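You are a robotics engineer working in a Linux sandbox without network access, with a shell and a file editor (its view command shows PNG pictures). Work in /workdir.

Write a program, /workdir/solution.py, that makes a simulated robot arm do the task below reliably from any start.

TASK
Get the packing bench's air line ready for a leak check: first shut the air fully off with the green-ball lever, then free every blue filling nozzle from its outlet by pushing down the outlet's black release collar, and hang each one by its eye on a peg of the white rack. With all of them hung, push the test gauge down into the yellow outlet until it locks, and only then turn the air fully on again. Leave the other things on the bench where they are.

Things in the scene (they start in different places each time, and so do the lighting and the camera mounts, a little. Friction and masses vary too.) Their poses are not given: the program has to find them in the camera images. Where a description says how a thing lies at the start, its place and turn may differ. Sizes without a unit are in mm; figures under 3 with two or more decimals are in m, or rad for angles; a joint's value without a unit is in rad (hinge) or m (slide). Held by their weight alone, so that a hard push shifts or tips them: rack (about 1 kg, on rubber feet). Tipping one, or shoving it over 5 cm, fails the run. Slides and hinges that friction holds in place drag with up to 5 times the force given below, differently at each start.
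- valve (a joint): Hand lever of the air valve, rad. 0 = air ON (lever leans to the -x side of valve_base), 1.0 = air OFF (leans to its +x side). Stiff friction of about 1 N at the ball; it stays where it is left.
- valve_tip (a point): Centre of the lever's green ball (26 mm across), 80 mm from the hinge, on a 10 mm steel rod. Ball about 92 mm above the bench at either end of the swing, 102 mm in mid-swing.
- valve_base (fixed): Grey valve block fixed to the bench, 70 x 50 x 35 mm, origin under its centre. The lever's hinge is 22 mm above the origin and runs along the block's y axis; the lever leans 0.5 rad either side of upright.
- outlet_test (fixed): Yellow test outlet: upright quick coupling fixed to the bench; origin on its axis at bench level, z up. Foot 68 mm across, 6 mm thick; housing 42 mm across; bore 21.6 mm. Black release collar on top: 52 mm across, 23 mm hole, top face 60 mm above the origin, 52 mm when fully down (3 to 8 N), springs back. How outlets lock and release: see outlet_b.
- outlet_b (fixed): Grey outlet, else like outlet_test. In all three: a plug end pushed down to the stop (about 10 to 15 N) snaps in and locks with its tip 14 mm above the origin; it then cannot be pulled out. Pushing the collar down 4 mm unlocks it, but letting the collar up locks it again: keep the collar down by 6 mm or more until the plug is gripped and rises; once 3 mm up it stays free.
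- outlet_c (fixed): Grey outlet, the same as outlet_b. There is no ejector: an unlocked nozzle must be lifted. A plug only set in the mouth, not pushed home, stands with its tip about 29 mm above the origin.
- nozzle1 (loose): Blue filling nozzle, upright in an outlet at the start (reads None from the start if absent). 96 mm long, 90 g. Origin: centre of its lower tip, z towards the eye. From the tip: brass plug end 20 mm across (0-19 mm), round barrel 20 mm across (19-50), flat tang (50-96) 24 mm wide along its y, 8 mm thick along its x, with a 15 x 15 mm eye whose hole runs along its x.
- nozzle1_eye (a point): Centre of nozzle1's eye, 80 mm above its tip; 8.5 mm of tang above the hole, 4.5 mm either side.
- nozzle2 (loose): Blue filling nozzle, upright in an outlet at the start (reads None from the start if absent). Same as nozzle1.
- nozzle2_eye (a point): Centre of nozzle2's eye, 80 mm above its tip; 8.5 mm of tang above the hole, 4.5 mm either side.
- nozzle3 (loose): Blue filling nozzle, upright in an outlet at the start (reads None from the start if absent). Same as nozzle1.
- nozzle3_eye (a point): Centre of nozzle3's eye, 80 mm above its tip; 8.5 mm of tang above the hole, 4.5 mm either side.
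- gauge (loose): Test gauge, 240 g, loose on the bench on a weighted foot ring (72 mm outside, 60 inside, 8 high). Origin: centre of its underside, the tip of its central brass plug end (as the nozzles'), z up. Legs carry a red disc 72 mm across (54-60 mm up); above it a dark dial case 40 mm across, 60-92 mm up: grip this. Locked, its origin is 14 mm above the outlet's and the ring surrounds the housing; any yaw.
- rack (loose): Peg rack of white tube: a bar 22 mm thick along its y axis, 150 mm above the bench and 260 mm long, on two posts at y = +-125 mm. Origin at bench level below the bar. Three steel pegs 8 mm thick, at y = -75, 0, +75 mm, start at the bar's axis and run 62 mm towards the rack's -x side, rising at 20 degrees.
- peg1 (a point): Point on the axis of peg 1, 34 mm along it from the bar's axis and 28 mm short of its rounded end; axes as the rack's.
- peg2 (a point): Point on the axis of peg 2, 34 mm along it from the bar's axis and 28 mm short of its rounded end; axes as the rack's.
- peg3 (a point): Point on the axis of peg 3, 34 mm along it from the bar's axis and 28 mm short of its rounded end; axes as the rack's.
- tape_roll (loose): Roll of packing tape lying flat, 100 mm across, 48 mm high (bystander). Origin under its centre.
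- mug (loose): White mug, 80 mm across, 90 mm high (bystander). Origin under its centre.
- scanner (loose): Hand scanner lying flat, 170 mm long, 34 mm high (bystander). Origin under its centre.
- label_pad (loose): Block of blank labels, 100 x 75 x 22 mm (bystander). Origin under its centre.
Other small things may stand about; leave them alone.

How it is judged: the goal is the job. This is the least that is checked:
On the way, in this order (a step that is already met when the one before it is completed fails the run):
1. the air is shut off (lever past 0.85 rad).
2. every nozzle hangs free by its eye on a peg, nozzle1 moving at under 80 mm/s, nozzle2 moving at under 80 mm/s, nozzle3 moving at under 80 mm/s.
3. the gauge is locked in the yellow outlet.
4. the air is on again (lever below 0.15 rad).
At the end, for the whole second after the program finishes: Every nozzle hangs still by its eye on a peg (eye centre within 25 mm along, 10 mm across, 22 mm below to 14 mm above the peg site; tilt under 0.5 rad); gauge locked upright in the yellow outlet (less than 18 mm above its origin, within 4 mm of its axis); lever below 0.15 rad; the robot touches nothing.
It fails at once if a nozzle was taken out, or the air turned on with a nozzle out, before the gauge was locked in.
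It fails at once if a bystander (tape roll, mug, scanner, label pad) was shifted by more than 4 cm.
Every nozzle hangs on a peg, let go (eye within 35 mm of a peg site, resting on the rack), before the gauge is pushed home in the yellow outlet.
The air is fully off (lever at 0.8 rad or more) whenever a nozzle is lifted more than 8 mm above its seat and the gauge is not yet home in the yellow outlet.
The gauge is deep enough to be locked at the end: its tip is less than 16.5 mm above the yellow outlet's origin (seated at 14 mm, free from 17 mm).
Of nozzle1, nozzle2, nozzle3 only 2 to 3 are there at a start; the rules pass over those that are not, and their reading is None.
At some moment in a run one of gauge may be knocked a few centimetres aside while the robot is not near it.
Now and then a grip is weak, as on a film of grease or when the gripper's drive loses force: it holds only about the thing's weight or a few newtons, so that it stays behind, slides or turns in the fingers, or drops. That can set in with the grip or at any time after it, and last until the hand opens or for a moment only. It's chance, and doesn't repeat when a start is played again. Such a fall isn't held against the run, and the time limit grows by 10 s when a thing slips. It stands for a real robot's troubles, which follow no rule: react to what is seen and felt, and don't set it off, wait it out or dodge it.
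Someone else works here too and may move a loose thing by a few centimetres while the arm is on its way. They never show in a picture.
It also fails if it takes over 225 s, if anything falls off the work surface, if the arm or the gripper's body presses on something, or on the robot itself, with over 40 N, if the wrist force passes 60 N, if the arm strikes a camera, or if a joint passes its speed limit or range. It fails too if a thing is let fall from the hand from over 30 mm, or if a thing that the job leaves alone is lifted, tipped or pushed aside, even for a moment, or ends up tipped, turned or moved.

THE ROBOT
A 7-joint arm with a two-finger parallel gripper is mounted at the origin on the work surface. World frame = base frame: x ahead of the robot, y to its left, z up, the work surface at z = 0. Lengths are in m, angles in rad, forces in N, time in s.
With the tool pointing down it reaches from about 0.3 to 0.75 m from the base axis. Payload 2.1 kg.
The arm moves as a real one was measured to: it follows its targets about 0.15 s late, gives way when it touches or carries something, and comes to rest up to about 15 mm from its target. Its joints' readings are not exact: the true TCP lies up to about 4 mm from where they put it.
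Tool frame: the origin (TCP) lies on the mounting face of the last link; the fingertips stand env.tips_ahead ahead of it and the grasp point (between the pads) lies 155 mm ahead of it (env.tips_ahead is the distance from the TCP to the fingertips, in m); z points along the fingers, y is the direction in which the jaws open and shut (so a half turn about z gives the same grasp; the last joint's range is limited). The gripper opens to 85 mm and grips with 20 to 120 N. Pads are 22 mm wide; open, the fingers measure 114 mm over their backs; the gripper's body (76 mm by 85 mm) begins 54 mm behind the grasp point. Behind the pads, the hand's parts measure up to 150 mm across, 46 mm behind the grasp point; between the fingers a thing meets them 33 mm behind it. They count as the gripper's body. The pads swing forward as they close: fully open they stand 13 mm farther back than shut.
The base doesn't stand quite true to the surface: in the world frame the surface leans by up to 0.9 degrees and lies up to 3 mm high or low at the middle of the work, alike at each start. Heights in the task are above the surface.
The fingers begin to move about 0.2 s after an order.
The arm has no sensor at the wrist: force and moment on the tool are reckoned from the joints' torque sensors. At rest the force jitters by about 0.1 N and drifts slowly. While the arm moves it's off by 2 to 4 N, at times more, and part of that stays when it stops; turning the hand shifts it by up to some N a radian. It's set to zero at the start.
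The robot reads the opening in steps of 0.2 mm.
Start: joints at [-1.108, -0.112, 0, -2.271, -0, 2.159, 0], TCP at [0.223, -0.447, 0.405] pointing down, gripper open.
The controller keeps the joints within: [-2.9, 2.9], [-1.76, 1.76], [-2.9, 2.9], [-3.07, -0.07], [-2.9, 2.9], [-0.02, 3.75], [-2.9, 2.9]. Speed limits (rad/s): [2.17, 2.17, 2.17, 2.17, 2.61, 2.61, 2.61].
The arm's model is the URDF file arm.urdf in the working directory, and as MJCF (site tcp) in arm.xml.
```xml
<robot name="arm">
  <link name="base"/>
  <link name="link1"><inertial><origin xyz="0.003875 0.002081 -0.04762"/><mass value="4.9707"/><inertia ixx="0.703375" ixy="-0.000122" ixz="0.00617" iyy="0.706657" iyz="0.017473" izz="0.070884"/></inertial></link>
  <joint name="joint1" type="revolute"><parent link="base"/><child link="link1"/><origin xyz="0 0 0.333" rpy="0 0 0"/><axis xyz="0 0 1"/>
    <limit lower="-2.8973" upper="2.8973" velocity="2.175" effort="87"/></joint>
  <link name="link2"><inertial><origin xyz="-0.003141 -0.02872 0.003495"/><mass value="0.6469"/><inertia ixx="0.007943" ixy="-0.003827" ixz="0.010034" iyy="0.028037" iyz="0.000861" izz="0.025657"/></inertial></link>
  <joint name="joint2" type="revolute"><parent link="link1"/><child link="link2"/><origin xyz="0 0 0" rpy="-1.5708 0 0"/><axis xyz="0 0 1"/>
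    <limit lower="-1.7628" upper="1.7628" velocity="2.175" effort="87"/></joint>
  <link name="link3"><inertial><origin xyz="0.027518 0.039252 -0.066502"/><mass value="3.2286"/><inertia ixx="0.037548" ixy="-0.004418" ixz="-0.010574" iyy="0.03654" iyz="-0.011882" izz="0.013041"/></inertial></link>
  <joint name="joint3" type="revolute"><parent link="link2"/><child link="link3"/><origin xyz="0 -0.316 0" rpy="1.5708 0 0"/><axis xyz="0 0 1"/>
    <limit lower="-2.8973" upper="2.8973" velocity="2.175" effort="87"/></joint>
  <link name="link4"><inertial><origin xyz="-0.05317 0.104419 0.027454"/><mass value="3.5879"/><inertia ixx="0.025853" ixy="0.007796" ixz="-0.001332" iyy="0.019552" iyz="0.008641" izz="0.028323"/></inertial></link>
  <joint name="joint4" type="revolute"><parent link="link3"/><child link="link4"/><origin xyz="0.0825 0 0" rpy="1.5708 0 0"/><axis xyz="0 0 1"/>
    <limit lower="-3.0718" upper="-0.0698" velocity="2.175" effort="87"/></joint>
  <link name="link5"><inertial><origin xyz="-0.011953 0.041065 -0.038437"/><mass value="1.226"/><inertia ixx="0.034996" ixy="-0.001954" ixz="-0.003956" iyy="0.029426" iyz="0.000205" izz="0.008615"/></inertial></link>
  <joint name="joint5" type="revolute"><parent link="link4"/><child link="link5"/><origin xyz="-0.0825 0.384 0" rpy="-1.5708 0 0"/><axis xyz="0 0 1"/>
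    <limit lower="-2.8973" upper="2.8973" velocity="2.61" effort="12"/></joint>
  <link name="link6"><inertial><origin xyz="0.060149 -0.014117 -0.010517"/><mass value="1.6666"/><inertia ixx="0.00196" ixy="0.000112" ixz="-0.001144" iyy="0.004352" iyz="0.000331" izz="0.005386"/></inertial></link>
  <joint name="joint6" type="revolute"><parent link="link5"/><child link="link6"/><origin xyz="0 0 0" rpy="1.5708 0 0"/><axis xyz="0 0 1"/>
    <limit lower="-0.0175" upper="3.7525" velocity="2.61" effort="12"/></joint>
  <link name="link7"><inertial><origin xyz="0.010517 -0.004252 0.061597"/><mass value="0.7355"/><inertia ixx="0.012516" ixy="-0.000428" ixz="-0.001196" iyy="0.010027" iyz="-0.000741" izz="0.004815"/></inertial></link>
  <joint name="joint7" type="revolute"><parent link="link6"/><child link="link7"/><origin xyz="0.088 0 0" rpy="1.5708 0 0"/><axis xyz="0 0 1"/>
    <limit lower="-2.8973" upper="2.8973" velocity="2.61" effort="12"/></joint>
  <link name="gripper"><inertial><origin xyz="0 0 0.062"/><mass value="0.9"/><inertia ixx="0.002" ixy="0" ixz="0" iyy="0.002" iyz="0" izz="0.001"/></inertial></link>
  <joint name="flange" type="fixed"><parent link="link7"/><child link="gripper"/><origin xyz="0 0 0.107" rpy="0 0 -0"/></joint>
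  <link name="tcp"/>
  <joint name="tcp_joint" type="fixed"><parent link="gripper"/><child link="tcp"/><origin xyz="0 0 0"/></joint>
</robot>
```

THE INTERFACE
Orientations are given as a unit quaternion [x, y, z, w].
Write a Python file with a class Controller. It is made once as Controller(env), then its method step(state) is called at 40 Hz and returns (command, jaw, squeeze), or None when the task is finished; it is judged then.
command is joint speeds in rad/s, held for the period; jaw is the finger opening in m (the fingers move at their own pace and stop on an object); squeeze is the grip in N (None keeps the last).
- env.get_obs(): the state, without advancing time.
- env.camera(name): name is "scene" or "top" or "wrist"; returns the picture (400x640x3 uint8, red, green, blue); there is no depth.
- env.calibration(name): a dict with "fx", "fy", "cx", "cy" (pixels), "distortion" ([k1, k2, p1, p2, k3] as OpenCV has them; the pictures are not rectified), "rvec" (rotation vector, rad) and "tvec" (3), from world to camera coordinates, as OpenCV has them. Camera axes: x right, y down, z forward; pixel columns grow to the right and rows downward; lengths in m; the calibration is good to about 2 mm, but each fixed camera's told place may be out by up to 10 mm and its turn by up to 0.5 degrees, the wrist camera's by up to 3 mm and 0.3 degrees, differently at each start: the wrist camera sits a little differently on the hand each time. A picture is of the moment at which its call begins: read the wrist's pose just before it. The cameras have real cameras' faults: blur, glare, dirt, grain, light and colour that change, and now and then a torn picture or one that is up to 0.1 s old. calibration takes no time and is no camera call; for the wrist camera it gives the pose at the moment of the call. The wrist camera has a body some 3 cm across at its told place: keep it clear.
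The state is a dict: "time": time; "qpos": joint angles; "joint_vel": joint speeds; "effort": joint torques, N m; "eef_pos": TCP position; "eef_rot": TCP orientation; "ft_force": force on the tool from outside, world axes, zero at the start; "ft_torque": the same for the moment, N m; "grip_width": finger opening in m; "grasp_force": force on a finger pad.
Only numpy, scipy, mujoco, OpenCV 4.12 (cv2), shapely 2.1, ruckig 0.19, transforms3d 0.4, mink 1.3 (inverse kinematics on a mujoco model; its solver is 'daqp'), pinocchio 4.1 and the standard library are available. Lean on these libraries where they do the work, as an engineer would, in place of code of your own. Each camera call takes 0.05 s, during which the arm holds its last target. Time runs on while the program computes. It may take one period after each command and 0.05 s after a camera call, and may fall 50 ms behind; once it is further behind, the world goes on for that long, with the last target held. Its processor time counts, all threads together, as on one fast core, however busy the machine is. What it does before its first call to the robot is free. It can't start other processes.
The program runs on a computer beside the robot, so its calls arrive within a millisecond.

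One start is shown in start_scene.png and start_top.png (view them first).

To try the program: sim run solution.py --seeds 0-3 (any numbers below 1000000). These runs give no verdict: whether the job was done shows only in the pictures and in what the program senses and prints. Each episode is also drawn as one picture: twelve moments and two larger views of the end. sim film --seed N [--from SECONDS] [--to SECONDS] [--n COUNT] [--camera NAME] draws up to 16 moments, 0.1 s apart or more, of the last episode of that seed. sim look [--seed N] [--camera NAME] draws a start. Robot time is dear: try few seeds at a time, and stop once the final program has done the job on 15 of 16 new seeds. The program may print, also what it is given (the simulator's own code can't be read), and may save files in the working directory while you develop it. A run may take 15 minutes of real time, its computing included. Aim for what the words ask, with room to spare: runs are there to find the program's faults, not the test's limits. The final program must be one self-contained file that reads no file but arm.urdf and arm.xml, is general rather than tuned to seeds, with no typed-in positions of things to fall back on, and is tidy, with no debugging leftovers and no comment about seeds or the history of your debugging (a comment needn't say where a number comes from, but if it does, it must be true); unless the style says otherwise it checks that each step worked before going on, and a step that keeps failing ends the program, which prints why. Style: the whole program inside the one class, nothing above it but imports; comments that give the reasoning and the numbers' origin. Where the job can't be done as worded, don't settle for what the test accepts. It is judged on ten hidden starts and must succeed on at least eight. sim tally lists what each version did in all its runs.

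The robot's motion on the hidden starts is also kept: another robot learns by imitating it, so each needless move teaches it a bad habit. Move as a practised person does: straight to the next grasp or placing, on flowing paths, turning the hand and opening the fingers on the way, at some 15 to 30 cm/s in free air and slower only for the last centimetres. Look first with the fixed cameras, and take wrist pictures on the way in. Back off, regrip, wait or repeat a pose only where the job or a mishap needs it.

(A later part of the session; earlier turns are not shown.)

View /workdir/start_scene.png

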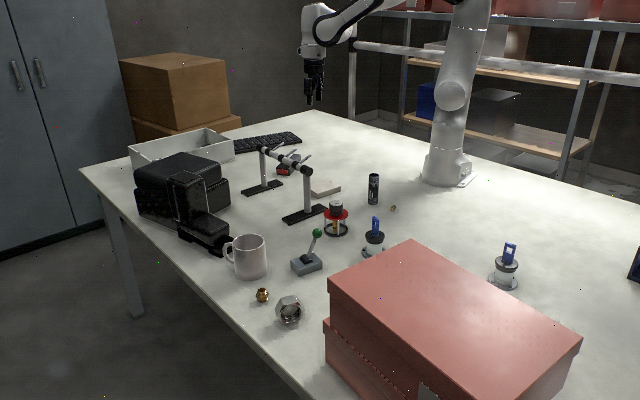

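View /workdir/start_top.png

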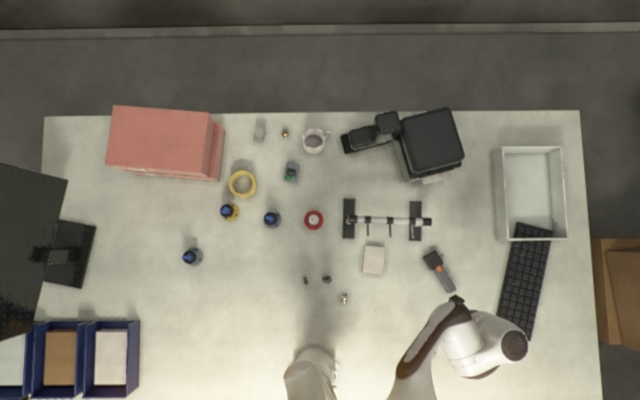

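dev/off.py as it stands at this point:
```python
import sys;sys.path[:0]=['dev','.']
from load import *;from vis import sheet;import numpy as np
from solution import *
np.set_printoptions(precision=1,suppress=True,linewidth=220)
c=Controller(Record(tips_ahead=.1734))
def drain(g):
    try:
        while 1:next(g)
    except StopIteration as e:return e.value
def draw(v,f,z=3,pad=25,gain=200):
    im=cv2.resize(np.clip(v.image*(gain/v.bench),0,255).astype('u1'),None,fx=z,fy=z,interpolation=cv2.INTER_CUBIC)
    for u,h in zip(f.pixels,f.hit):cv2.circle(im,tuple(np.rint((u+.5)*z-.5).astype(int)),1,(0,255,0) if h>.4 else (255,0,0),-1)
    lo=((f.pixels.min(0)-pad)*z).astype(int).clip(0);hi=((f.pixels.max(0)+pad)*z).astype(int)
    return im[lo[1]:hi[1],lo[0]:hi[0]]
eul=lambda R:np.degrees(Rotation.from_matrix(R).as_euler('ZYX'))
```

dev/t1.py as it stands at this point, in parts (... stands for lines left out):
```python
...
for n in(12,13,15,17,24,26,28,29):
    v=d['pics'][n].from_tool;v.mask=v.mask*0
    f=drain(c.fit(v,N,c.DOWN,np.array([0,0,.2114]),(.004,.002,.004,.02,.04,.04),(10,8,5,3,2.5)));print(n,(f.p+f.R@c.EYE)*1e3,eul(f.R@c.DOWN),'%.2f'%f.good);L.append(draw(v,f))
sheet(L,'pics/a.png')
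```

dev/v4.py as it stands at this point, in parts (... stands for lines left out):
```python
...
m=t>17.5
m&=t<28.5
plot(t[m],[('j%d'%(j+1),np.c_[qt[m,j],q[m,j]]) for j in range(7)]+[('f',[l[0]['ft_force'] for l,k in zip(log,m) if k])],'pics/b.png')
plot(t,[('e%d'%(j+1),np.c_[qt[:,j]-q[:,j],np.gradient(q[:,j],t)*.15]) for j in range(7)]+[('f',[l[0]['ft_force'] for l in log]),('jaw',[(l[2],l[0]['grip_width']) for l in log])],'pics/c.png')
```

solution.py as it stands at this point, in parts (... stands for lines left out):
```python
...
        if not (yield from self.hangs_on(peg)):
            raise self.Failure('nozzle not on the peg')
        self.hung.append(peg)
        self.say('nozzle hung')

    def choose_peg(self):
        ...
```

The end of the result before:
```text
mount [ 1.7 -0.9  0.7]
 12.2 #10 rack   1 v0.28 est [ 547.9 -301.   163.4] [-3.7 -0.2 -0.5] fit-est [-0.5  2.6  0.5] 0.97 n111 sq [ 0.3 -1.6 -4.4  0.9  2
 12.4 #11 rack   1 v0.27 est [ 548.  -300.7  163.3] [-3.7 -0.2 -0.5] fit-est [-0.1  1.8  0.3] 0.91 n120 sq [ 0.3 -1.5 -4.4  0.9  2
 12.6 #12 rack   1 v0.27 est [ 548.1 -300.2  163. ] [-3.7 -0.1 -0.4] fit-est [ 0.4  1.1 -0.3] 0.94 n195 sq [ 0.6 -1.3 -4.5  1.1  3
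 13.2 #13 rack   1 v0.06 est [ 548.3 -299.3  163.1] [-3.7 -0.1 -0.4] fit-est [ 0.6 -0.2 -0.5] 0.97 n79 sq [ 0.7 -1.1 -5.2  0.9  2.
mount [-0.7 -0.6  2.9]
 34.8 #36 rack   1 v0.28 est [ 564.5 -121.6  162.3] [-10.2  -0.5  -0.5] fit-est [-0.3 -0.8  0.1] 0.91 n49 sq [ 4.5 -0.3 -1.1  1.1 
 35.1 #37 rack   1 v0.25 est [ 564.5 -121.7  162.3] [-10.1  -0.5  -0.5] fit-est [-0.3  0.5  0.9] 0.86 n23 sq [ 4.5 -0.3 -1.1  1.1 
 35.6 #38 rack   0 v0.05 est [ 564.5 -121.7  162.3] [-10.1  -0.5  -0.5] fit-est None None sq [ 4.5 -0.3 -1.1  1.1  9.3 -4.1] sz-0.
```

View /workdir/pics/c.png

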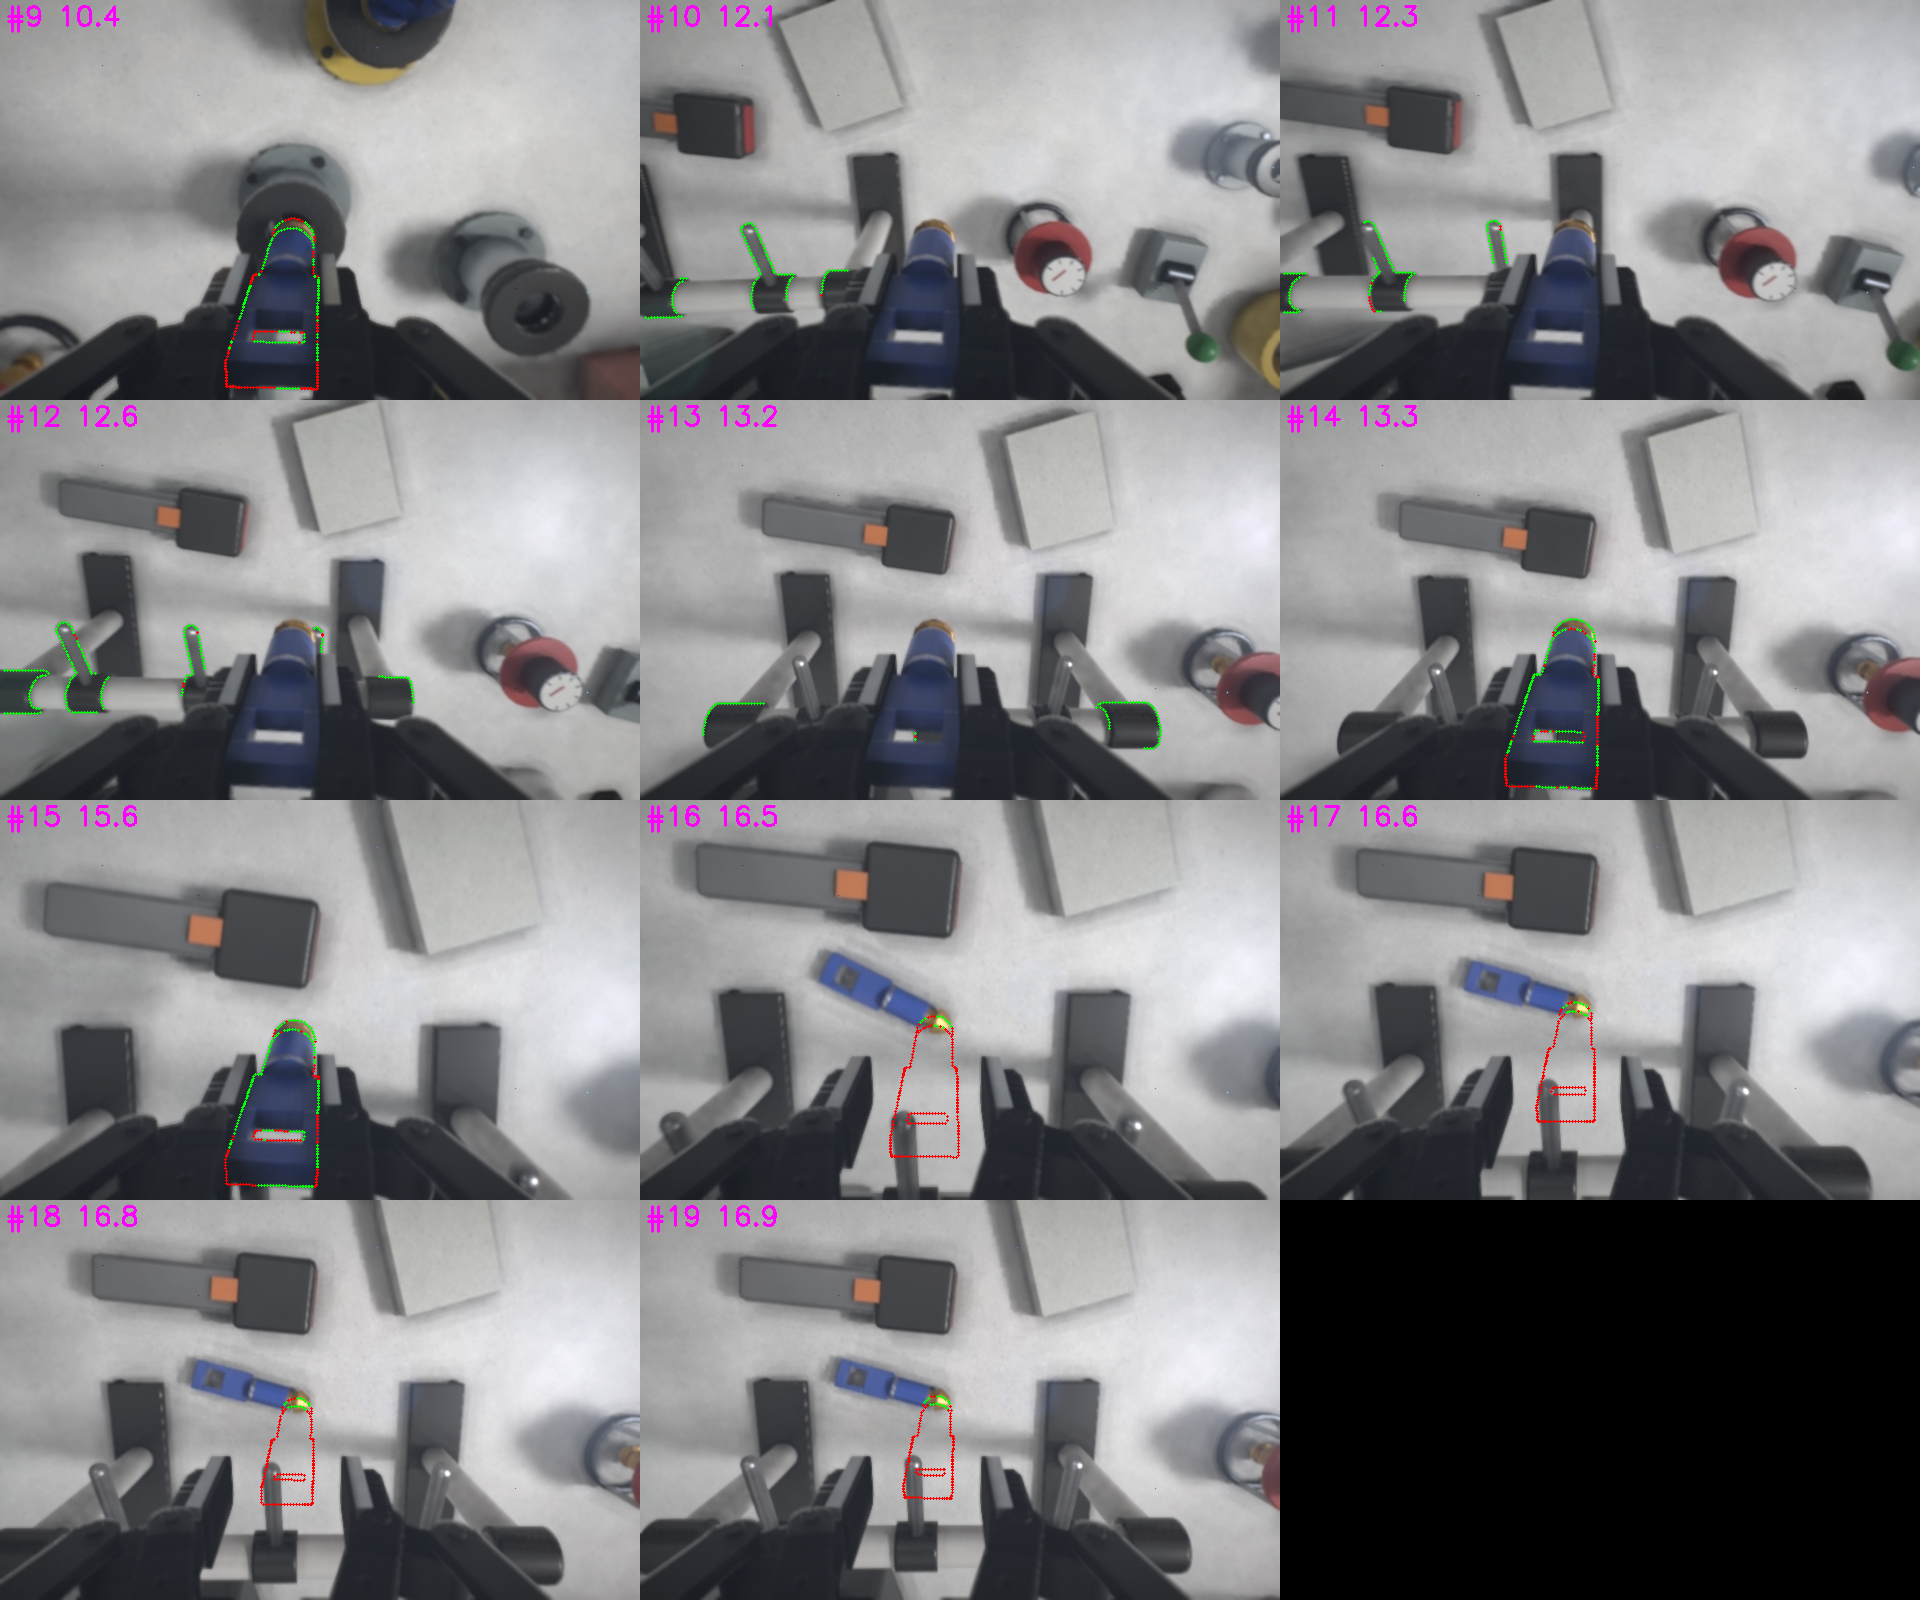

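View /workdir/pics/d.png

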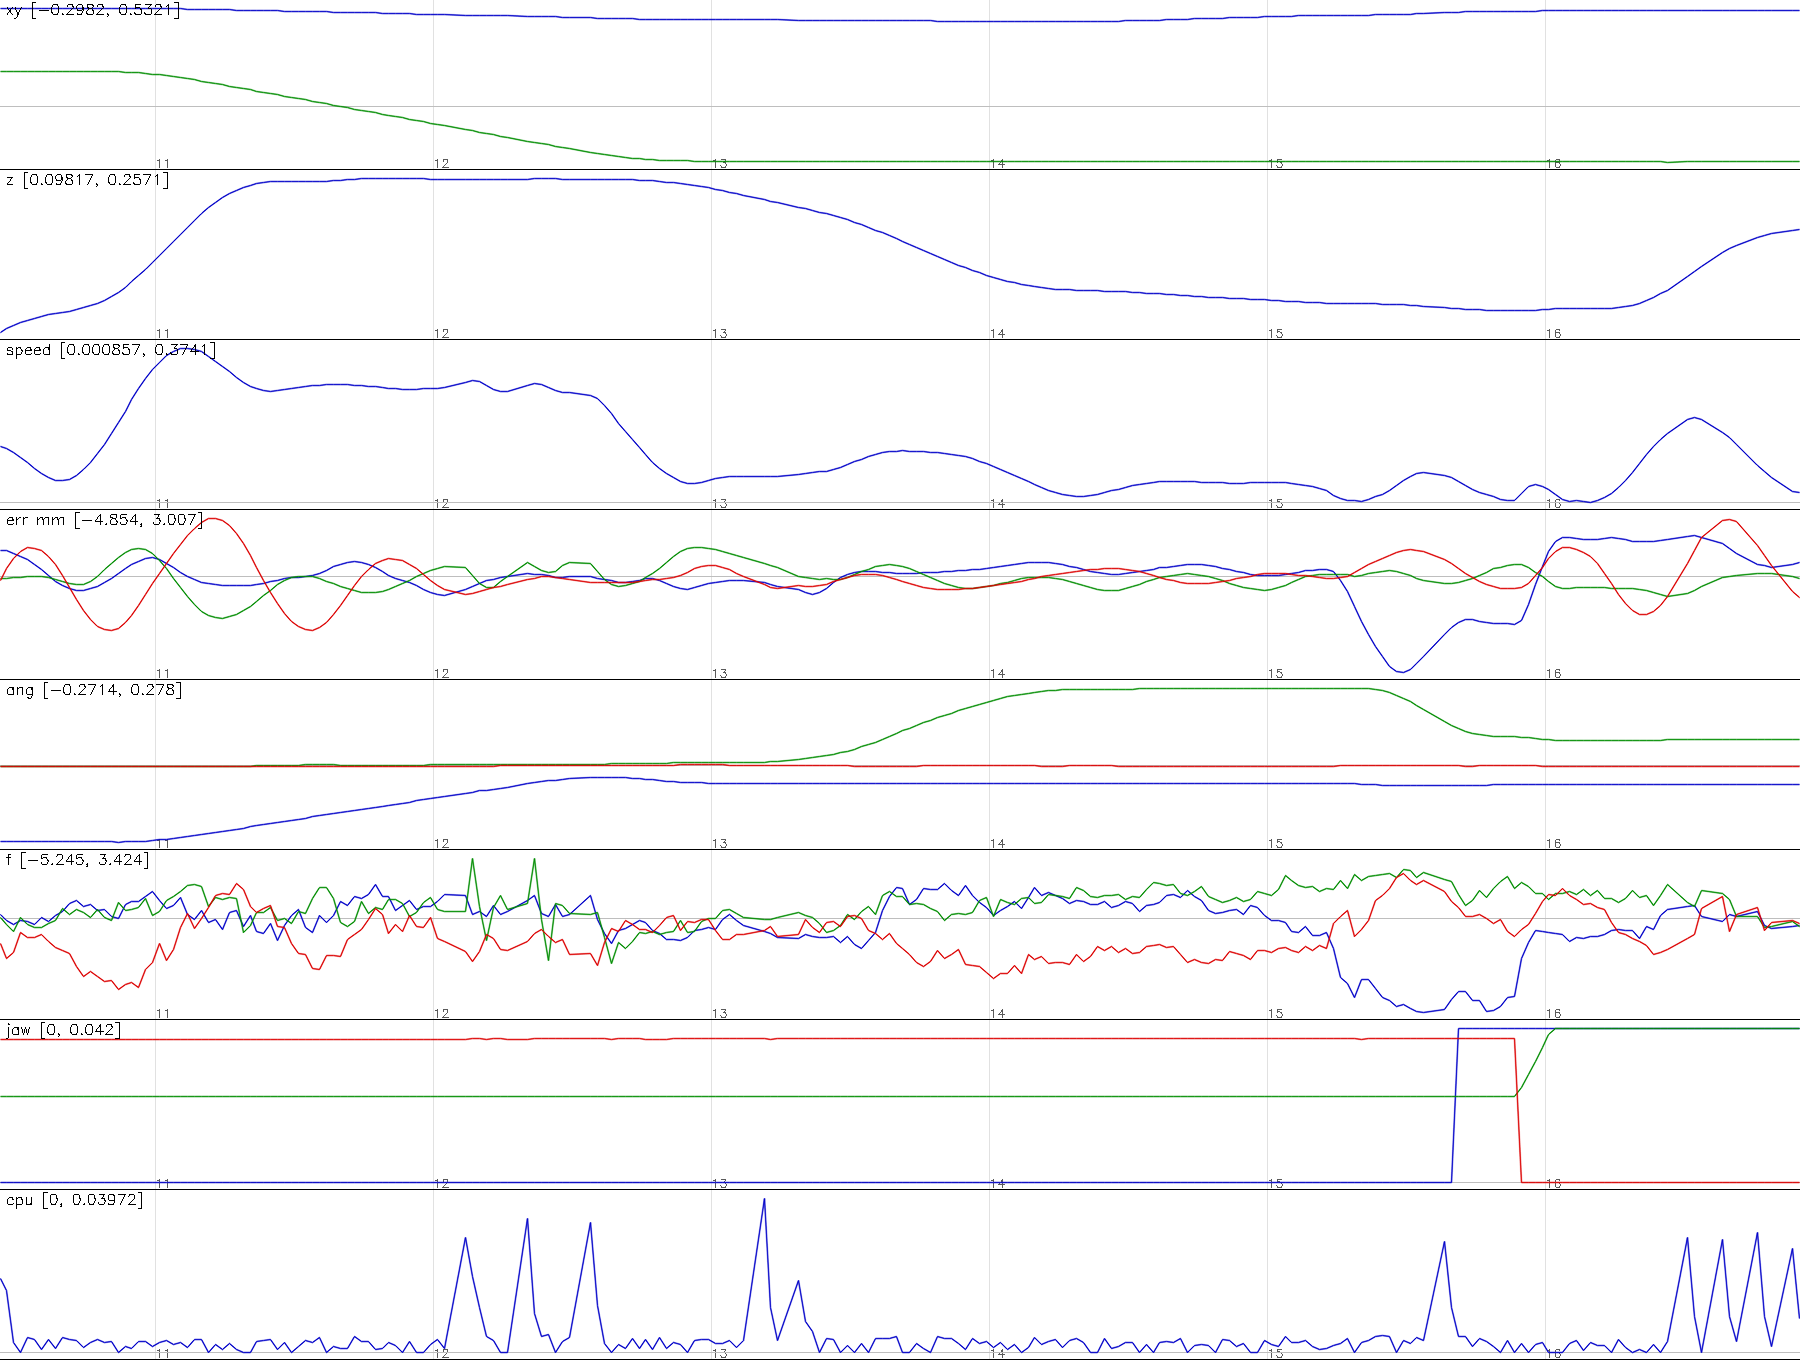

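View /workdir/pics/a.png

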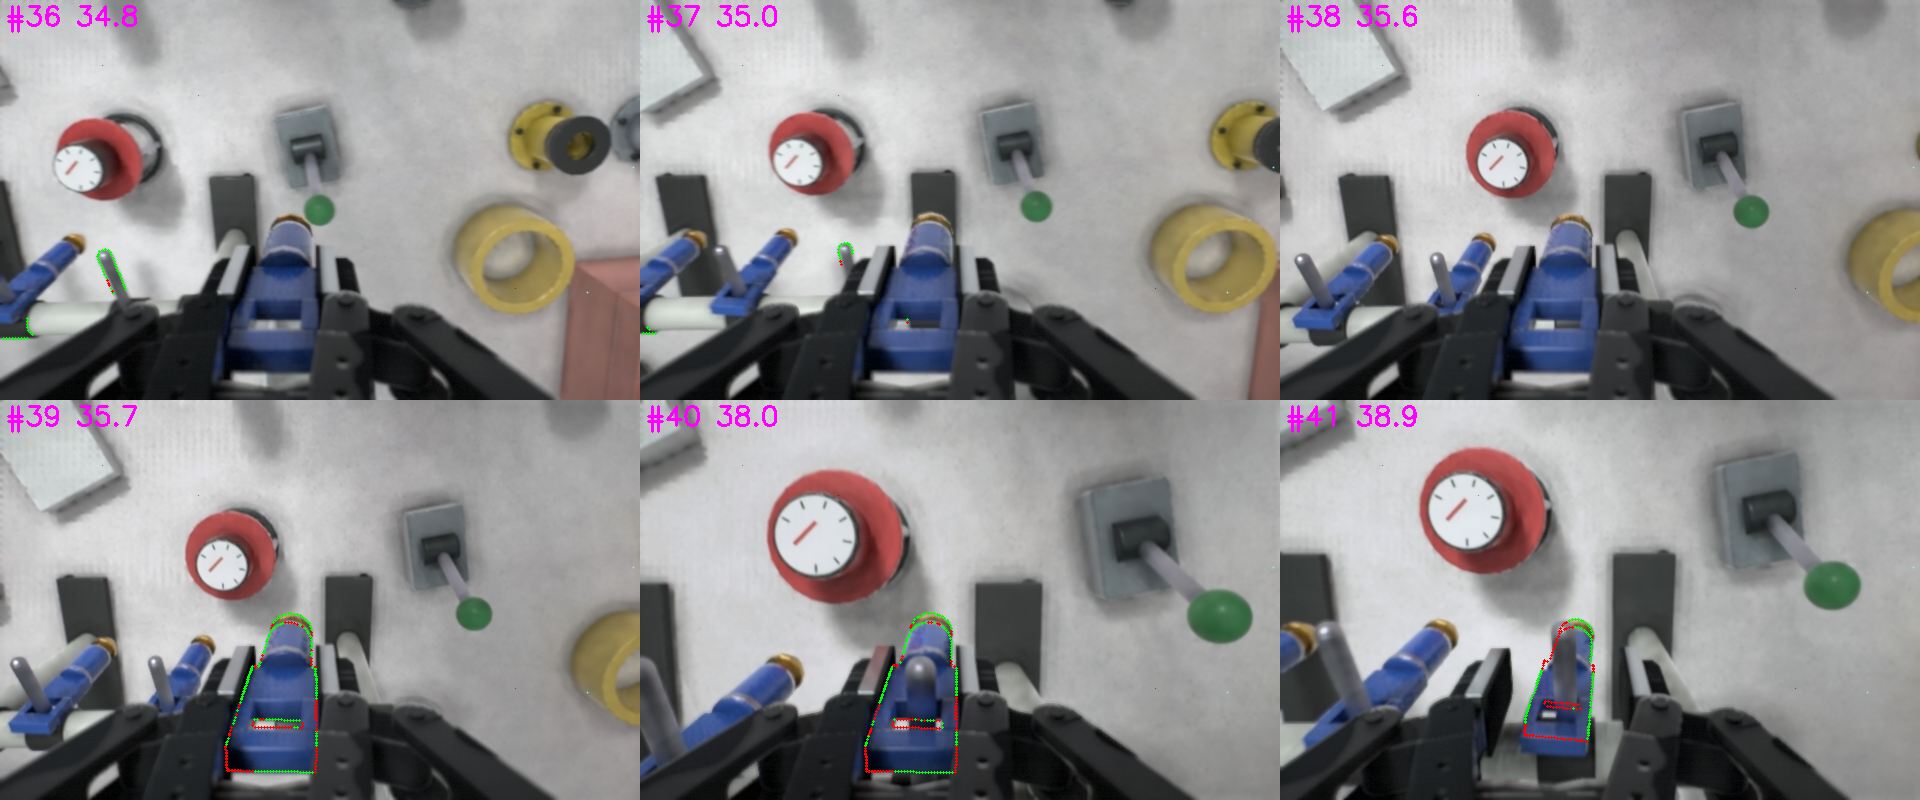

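```bash
cd /workdir; cat > dev/t7.py <<'E'
from off import *
def feet(x):
    fx,fy,z0,z1,pr=x;o=[]
    for g in(-1,1):o+=[(c.DARK,c.box((-fx,0),(g*125-fy,g*125+fy),(z0,z1))),(c.HIDE,c.box((-3,fx+3),(g*125-fy-3,g*125+fy+3),(z0,z1+1))),(c.WHITE,c.rod((0,g*125,z1),(0,g*125,140),pr))]
    return o
V=[]
for sd in(0,1,3,4,5):
    d=load(sd);T=[t for t,m in d['msg'] if m=='nozzle hung']
    for k in d['looks']:
        if k.after.name=='rack':
            nxt=min(t for t in T if t>k.t);last=[l for l in d['looks'] if l.after.name=='rack' and l.t<nxt][-1]
            if k is last:V+=[(sd,v,k.after) for v in d['pics'] if k.t-.3<v.time<nxt+.1 and np.linalg.norm(v.twist[:3])<.13]
for sd,v,r in V:
    blue=cv2.dilate((c.tint(v,c.BLUE)>.12).astype('u1'),np.ones((9,9)));v.mask=v.mask|blue;v.mask[255:]=1
x=np.array([70,21,3,10,11.])
for reach in(5,5,4,3,3,2.5):
    A=[];b=[]
    for sd,v,r in V:
        R,p=r.R,r.p;P,n,cc=c.outline(v,feet(x),R,p);uv=c.project(v,P@R.T+p);res,g=c.edges(v,uv,n,cc,reach);J=np.zeros((len(P),5))
        for j in range(5):
            xx=x.copy();xx[j]+=.2;P2,n2,c2=c.outline(v,feet(xx),R,p,.7);u2=c.project(v,P2@R.T+p)
            m=(np.linalg.norm(uv[:,None]-u2,axis=2)+9*(cc[:,None]!=c2)+3*(1-n@n2.T));J[:,j]=((u2[m.argmin(1)]-uv)*n).sum(1)/.2*(m.min(1)<1.5)
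        w=np.sqrt(g*g/(g*g+.015**2)/(1+(res/(reach/4))**2));A.append(J*w[:,None]);b.append(res*w)
    x+=np.linalg.lstsq(np.vstack(A+[np.eye(5)*3]),np.r_[np.concatenate(b),np.zeros(5)],rcond=None)[0]
print(x);L=[]
for i,(sd,v,r) in enumerate(V):
    f=drain(c.fit(v,feet(x),r.R,r.p,[.01,.01,1e-4,1e-4,1e-4,.1]));print(sd,v.n,r.R.T@(f.p+f.R@[-.05,0,0]-r.p-r.R@[-.05,0,0])*1e3,'%.1f'%eul(f.R@r.R.T)[0],'%.2f'%f.good,len(f.hit))
    if i%5==1:L.append(draw(v,f,2))
sheet(L,'pics/a.png')
E
python3 dev/t7.py; cat > dev/t8.py <<'E'
from off import *
L=[]
for sd in(0,1,3,5):
    d=load(sd)
    for f in d['fits']:
        if f.tool and f.fit and c.RED in f.fit.by_paint:
            v=d['pics'][f.n].from_tool;o=[]
            S=c.GAUGE+[(c.DARK,c.rod((0,0,1.5),(0,0,7),35.5))]
            g=drain(c.fit(v,S,f.R0,f.p0,(.003,.002,.003,.01,.03,.001),(10,6,3,2.5)));print(sd,f.n,f.fit.p*1e3,g.p*1e3,eul(g.R@c.DOWN),g.by_paint.values());L.append(draw(v,g))
sheet(L,'pics/c.png')
E
python3 dev/t8.py
```

View /workdir/pics/a.png

View /workdir/pics/c.png

```text
[68.2 21.8  1.4 10.  11.2]
0 18 [5.  1.5 0. ] 0.1 0.86 132
0 19 [ 3.2  0.9 -0. ] -0.5 0.75 183
0 28 [ 3.  -0.5 -0. ] -0.1 0.79 138
0 30 [ 3.8  1.6 -0.1] -0.3 0.62 203
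1 13 [ 2.3  0.  -0. ] -0.3 0.73 148
1 14 [ 1.7 -0.1 -0. ] -0.5 0.67 151
1 15 [ 3.5  0.5 -0. ] -0.2 0.78 142
1 25 [2.  0.1 0. ] -0.7 0.65 149
1 26 [2.1 0.2 0. ] -0.6 0.63 150
1 27 [3.8 0.6 0.1] 0.0 0.90 102
3 15 [-1.7 -0.3 -0. ] 0.6 0.75 150
3 16 [-2.1  0.1 -0. ] 0.5 0.70 152
3 17 [-1.8  0.1 -0.1] -0.0 0.82 153
3 27 [-0.   0.3  0. ] -0.3 0.74 152
3 28 [-1.8  0.2  0. ] 0.4 0.73 153
3 29 [-1.7  0.7  0.1] 0.1 0.74 110
4 14 [ 1.9 -1.4  0. ] 0.4 0.71 142
4 15 [ 2.  -1.4  0. ] 0.5 0.73 143
4 16 [ 3.7 -0.7  0.1] 0.1 0.88 146
4 26 [ 0.9 -0.3 -0. ] 0.2 0.75 148
4 27 [ 1.9 -0.3 -0. ] -0.1 0.76 150
4 28 [ 3.3  0.4 -0.1] 0.0 0.80 143
4 38 [ 1.6 -0.3  0. ] 0.1 0.69 144
4 39 [ 2.2 -0.2 -0. ] -0.0 0.80 144
4 40 [ 3.8  0.7 -0. ] 0.1 0.72 104
5 13 [ 3.6 -0.   0. ] 0.3 0.78 144
5 14 [ 3.7 -0.   0. ] 0.3 0.75 146
5 15 [2.8 0.4 0.1] -0.6 0.74 154
5 26 [2.6 0.6 0. ] 0.0 0.78 150
5 27 [2.5 0.7 0. ] 0.0 0.79 149
5 28 [3.9 0.9 0.2] 0.1 0.88 147
5 38 [2.2 0.5 0. ] -0.2 0.74 147
5 39 [2.7 0.5 0. ] 0.1 0.81 144
5 40 [4.4 1.4 0.1] 0.2 0.72 106
1 34 [  1.4   0.6 240.9] [  0.6   0.2 240.8] [ 0.1 -0.4 -0.2] dict_values([np.float64(0.9163478837217017), np.float64(0.9854358352958523)])
1 39 [  1.3   0.5 239.4] [  0.5   0.3 239.3] [ 0.1 -0.5 -0.3] dict_values([np.float64(0.8893501346149654), np.float64(0.9838444192497856)])
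1 40 [  1.4   0.6 239.9] [ -0.1   0.4 240.1] [ 0.1 -1.1 -0.3] dict_values([np.float64(0.9348909586135382), np.float64(0.9783753873804903)])
3 37 [  0.9   0.6 239.4] [  1.5  -0.1 239. ] [-0.   1.   0.2] dict_values([np.float64(0.7401666400153506), np.float64(0.9478766250387131)])
3 42 [  0.6   0.6 237.9] [  0.6   0.3 237.4] [-0.1  0.4 -0.3] dict_values([np.float64(0.8436158699466767), np.float64(0.894895279937124)])
3 43 [  0.4   0.6 238.5] [  0.2   0.1 237.5] [-0.   0.3 -0.1] dict_values([np.float64(0.8249705813344093), np.float64(0.7375452426389633)])
5 48 [  0.2   0.6 238.3] [ -0.4   0.2 238.4] [ 0.3 -0.3 -0.1] dict_values([np.float64(0.9476324601555813), np.float64(0.9819194881478123)])
5 53 [  0.3   0.4 240. ] [ -0.2  -0.6 240. ] [ 0.2 -0.3  0.4] dict_values([np.float64(0.9097496066115021), np.float64(0.9742912924863303)])
5 54 [  0.1   0.5 239.9] [ -1.2  -0.6 239.8] [ 0.2 -1.1  0.5] dict_values([np.float64(0.8987393910592971), np.float64(0.9461132353886824)])
```

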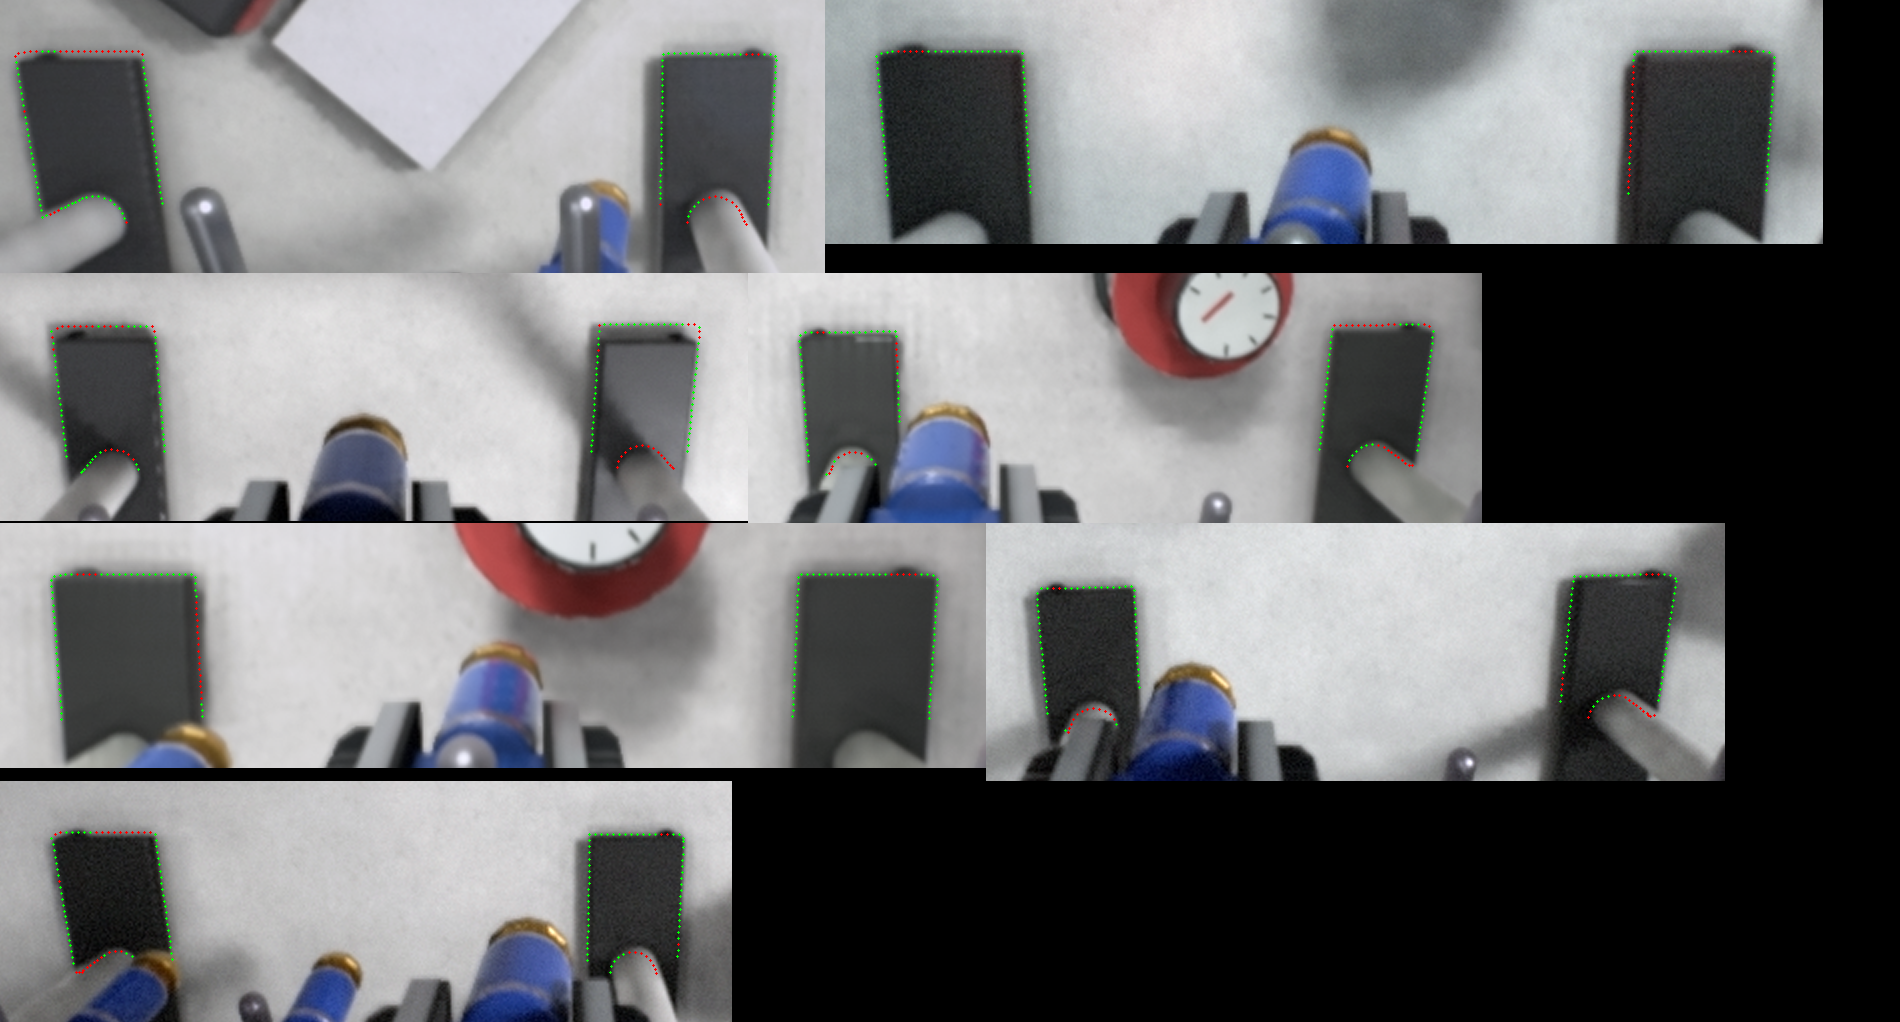

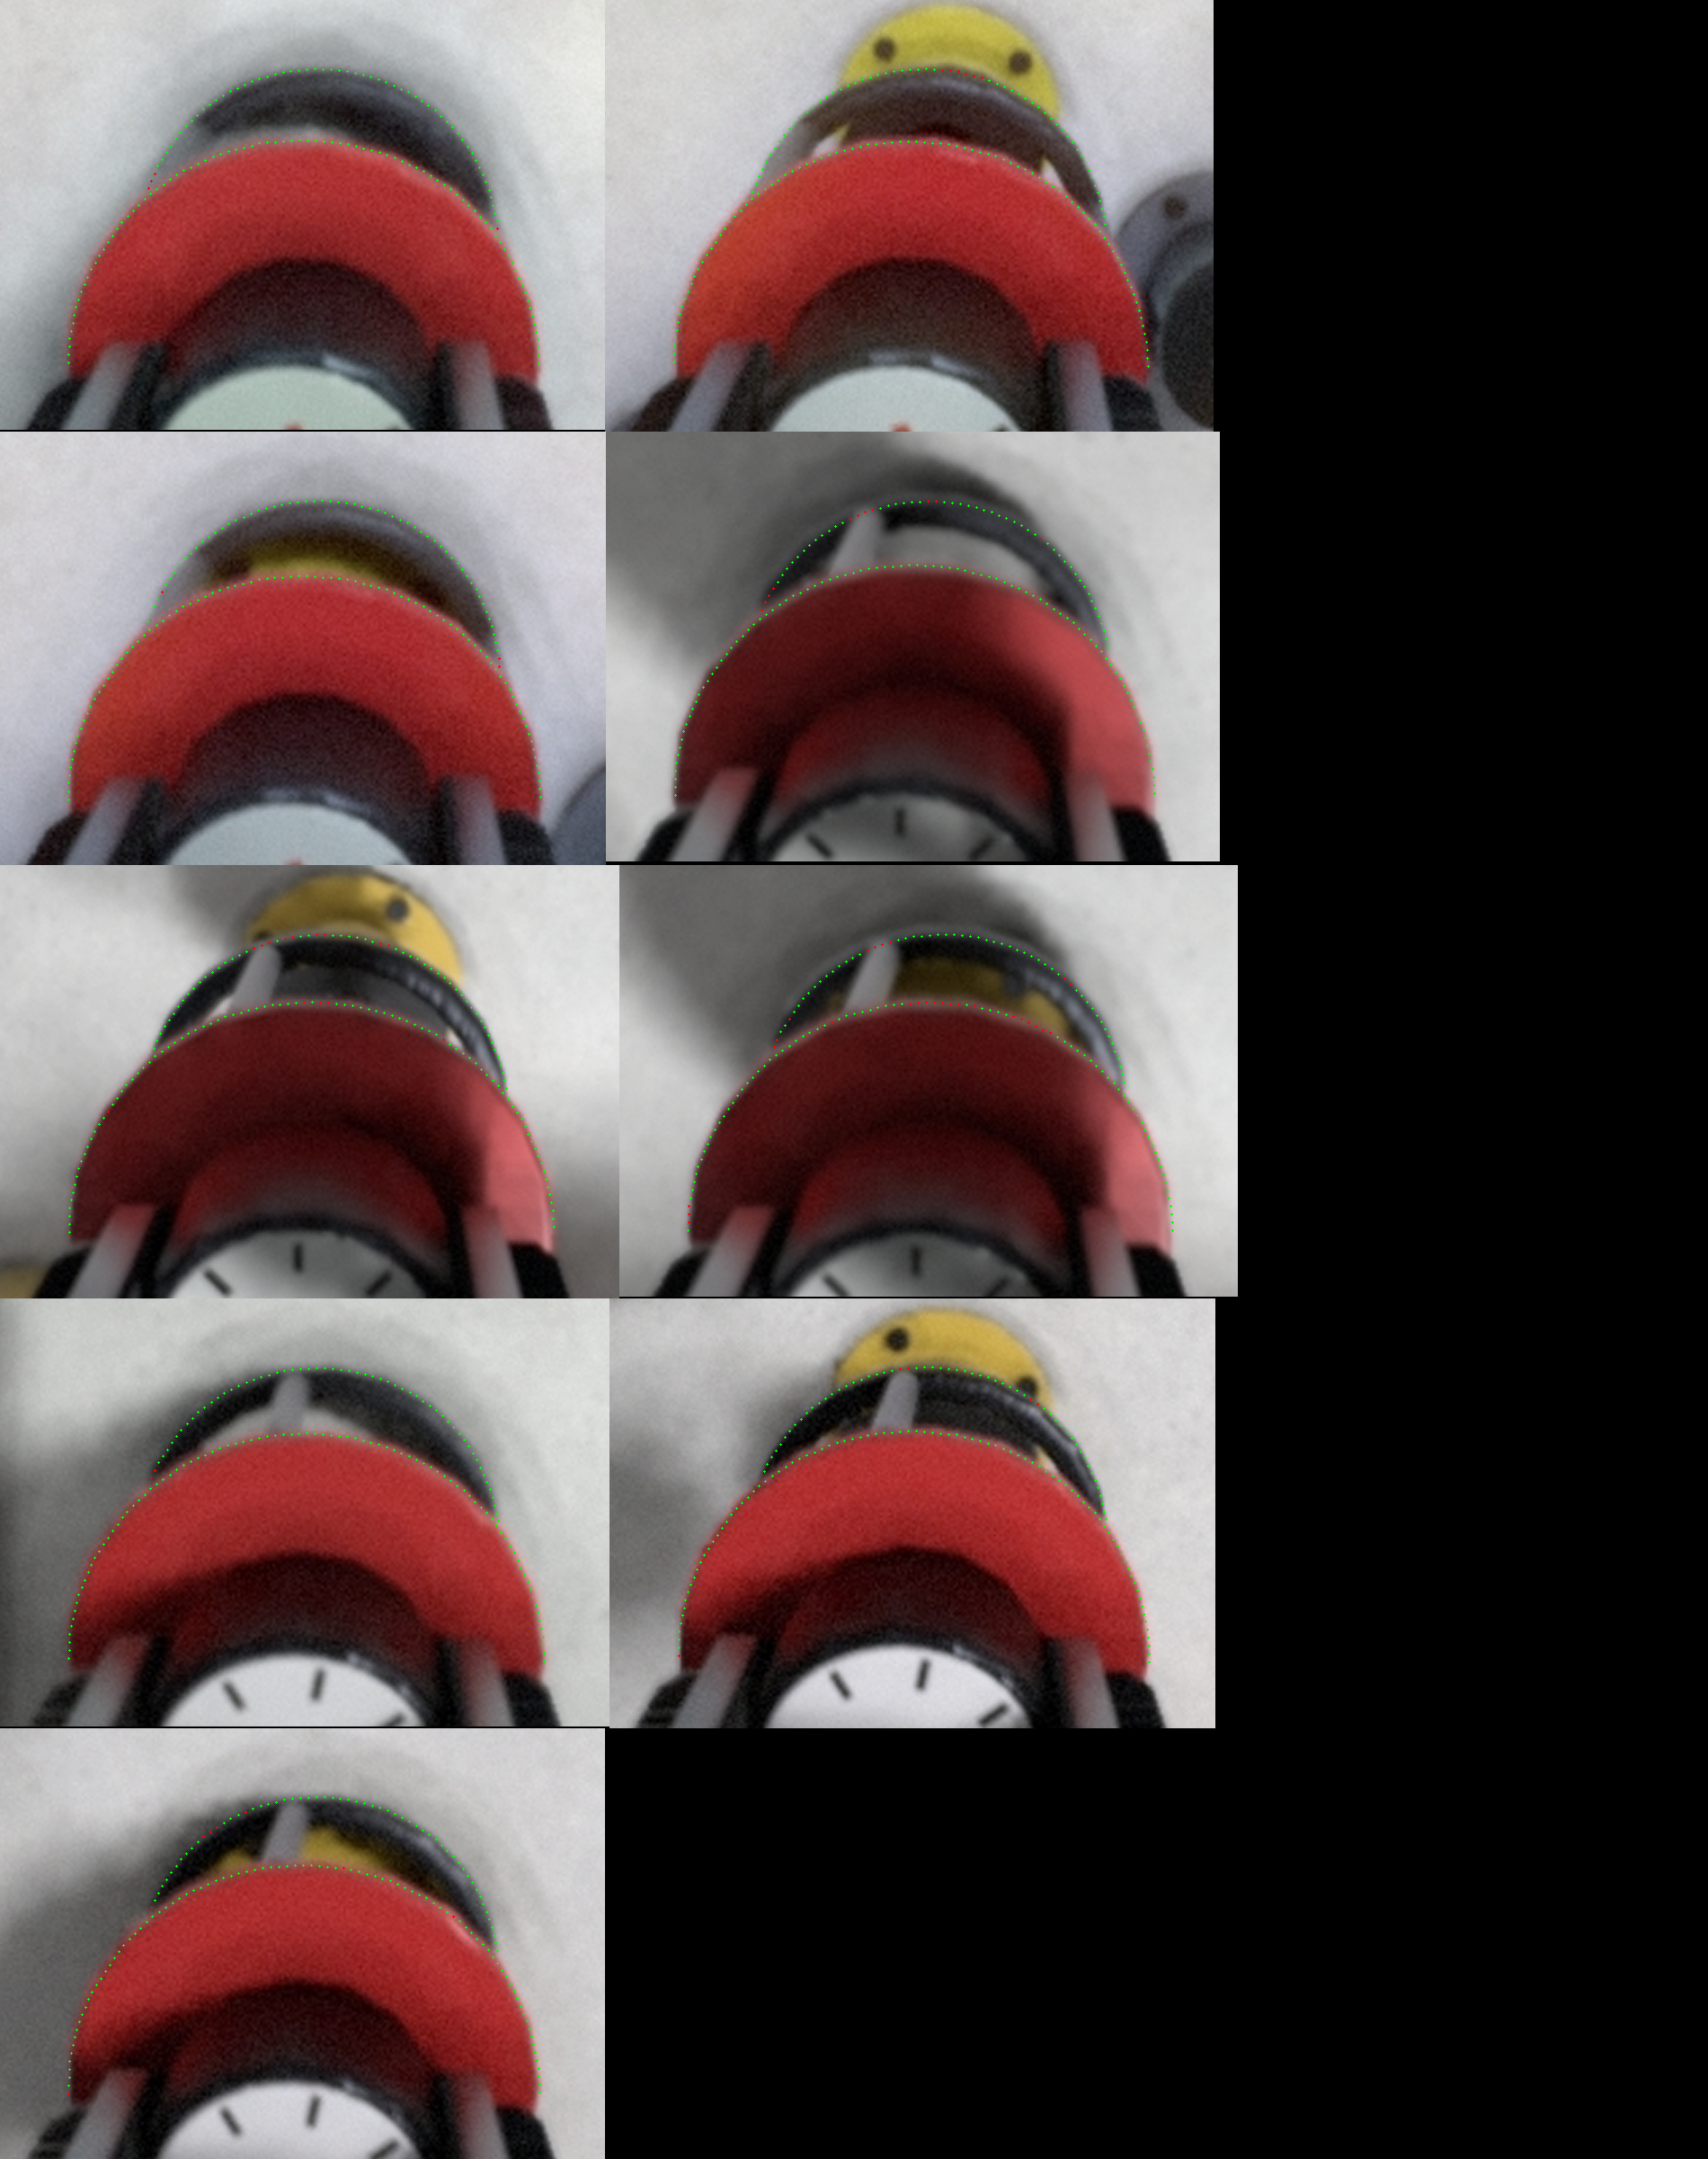

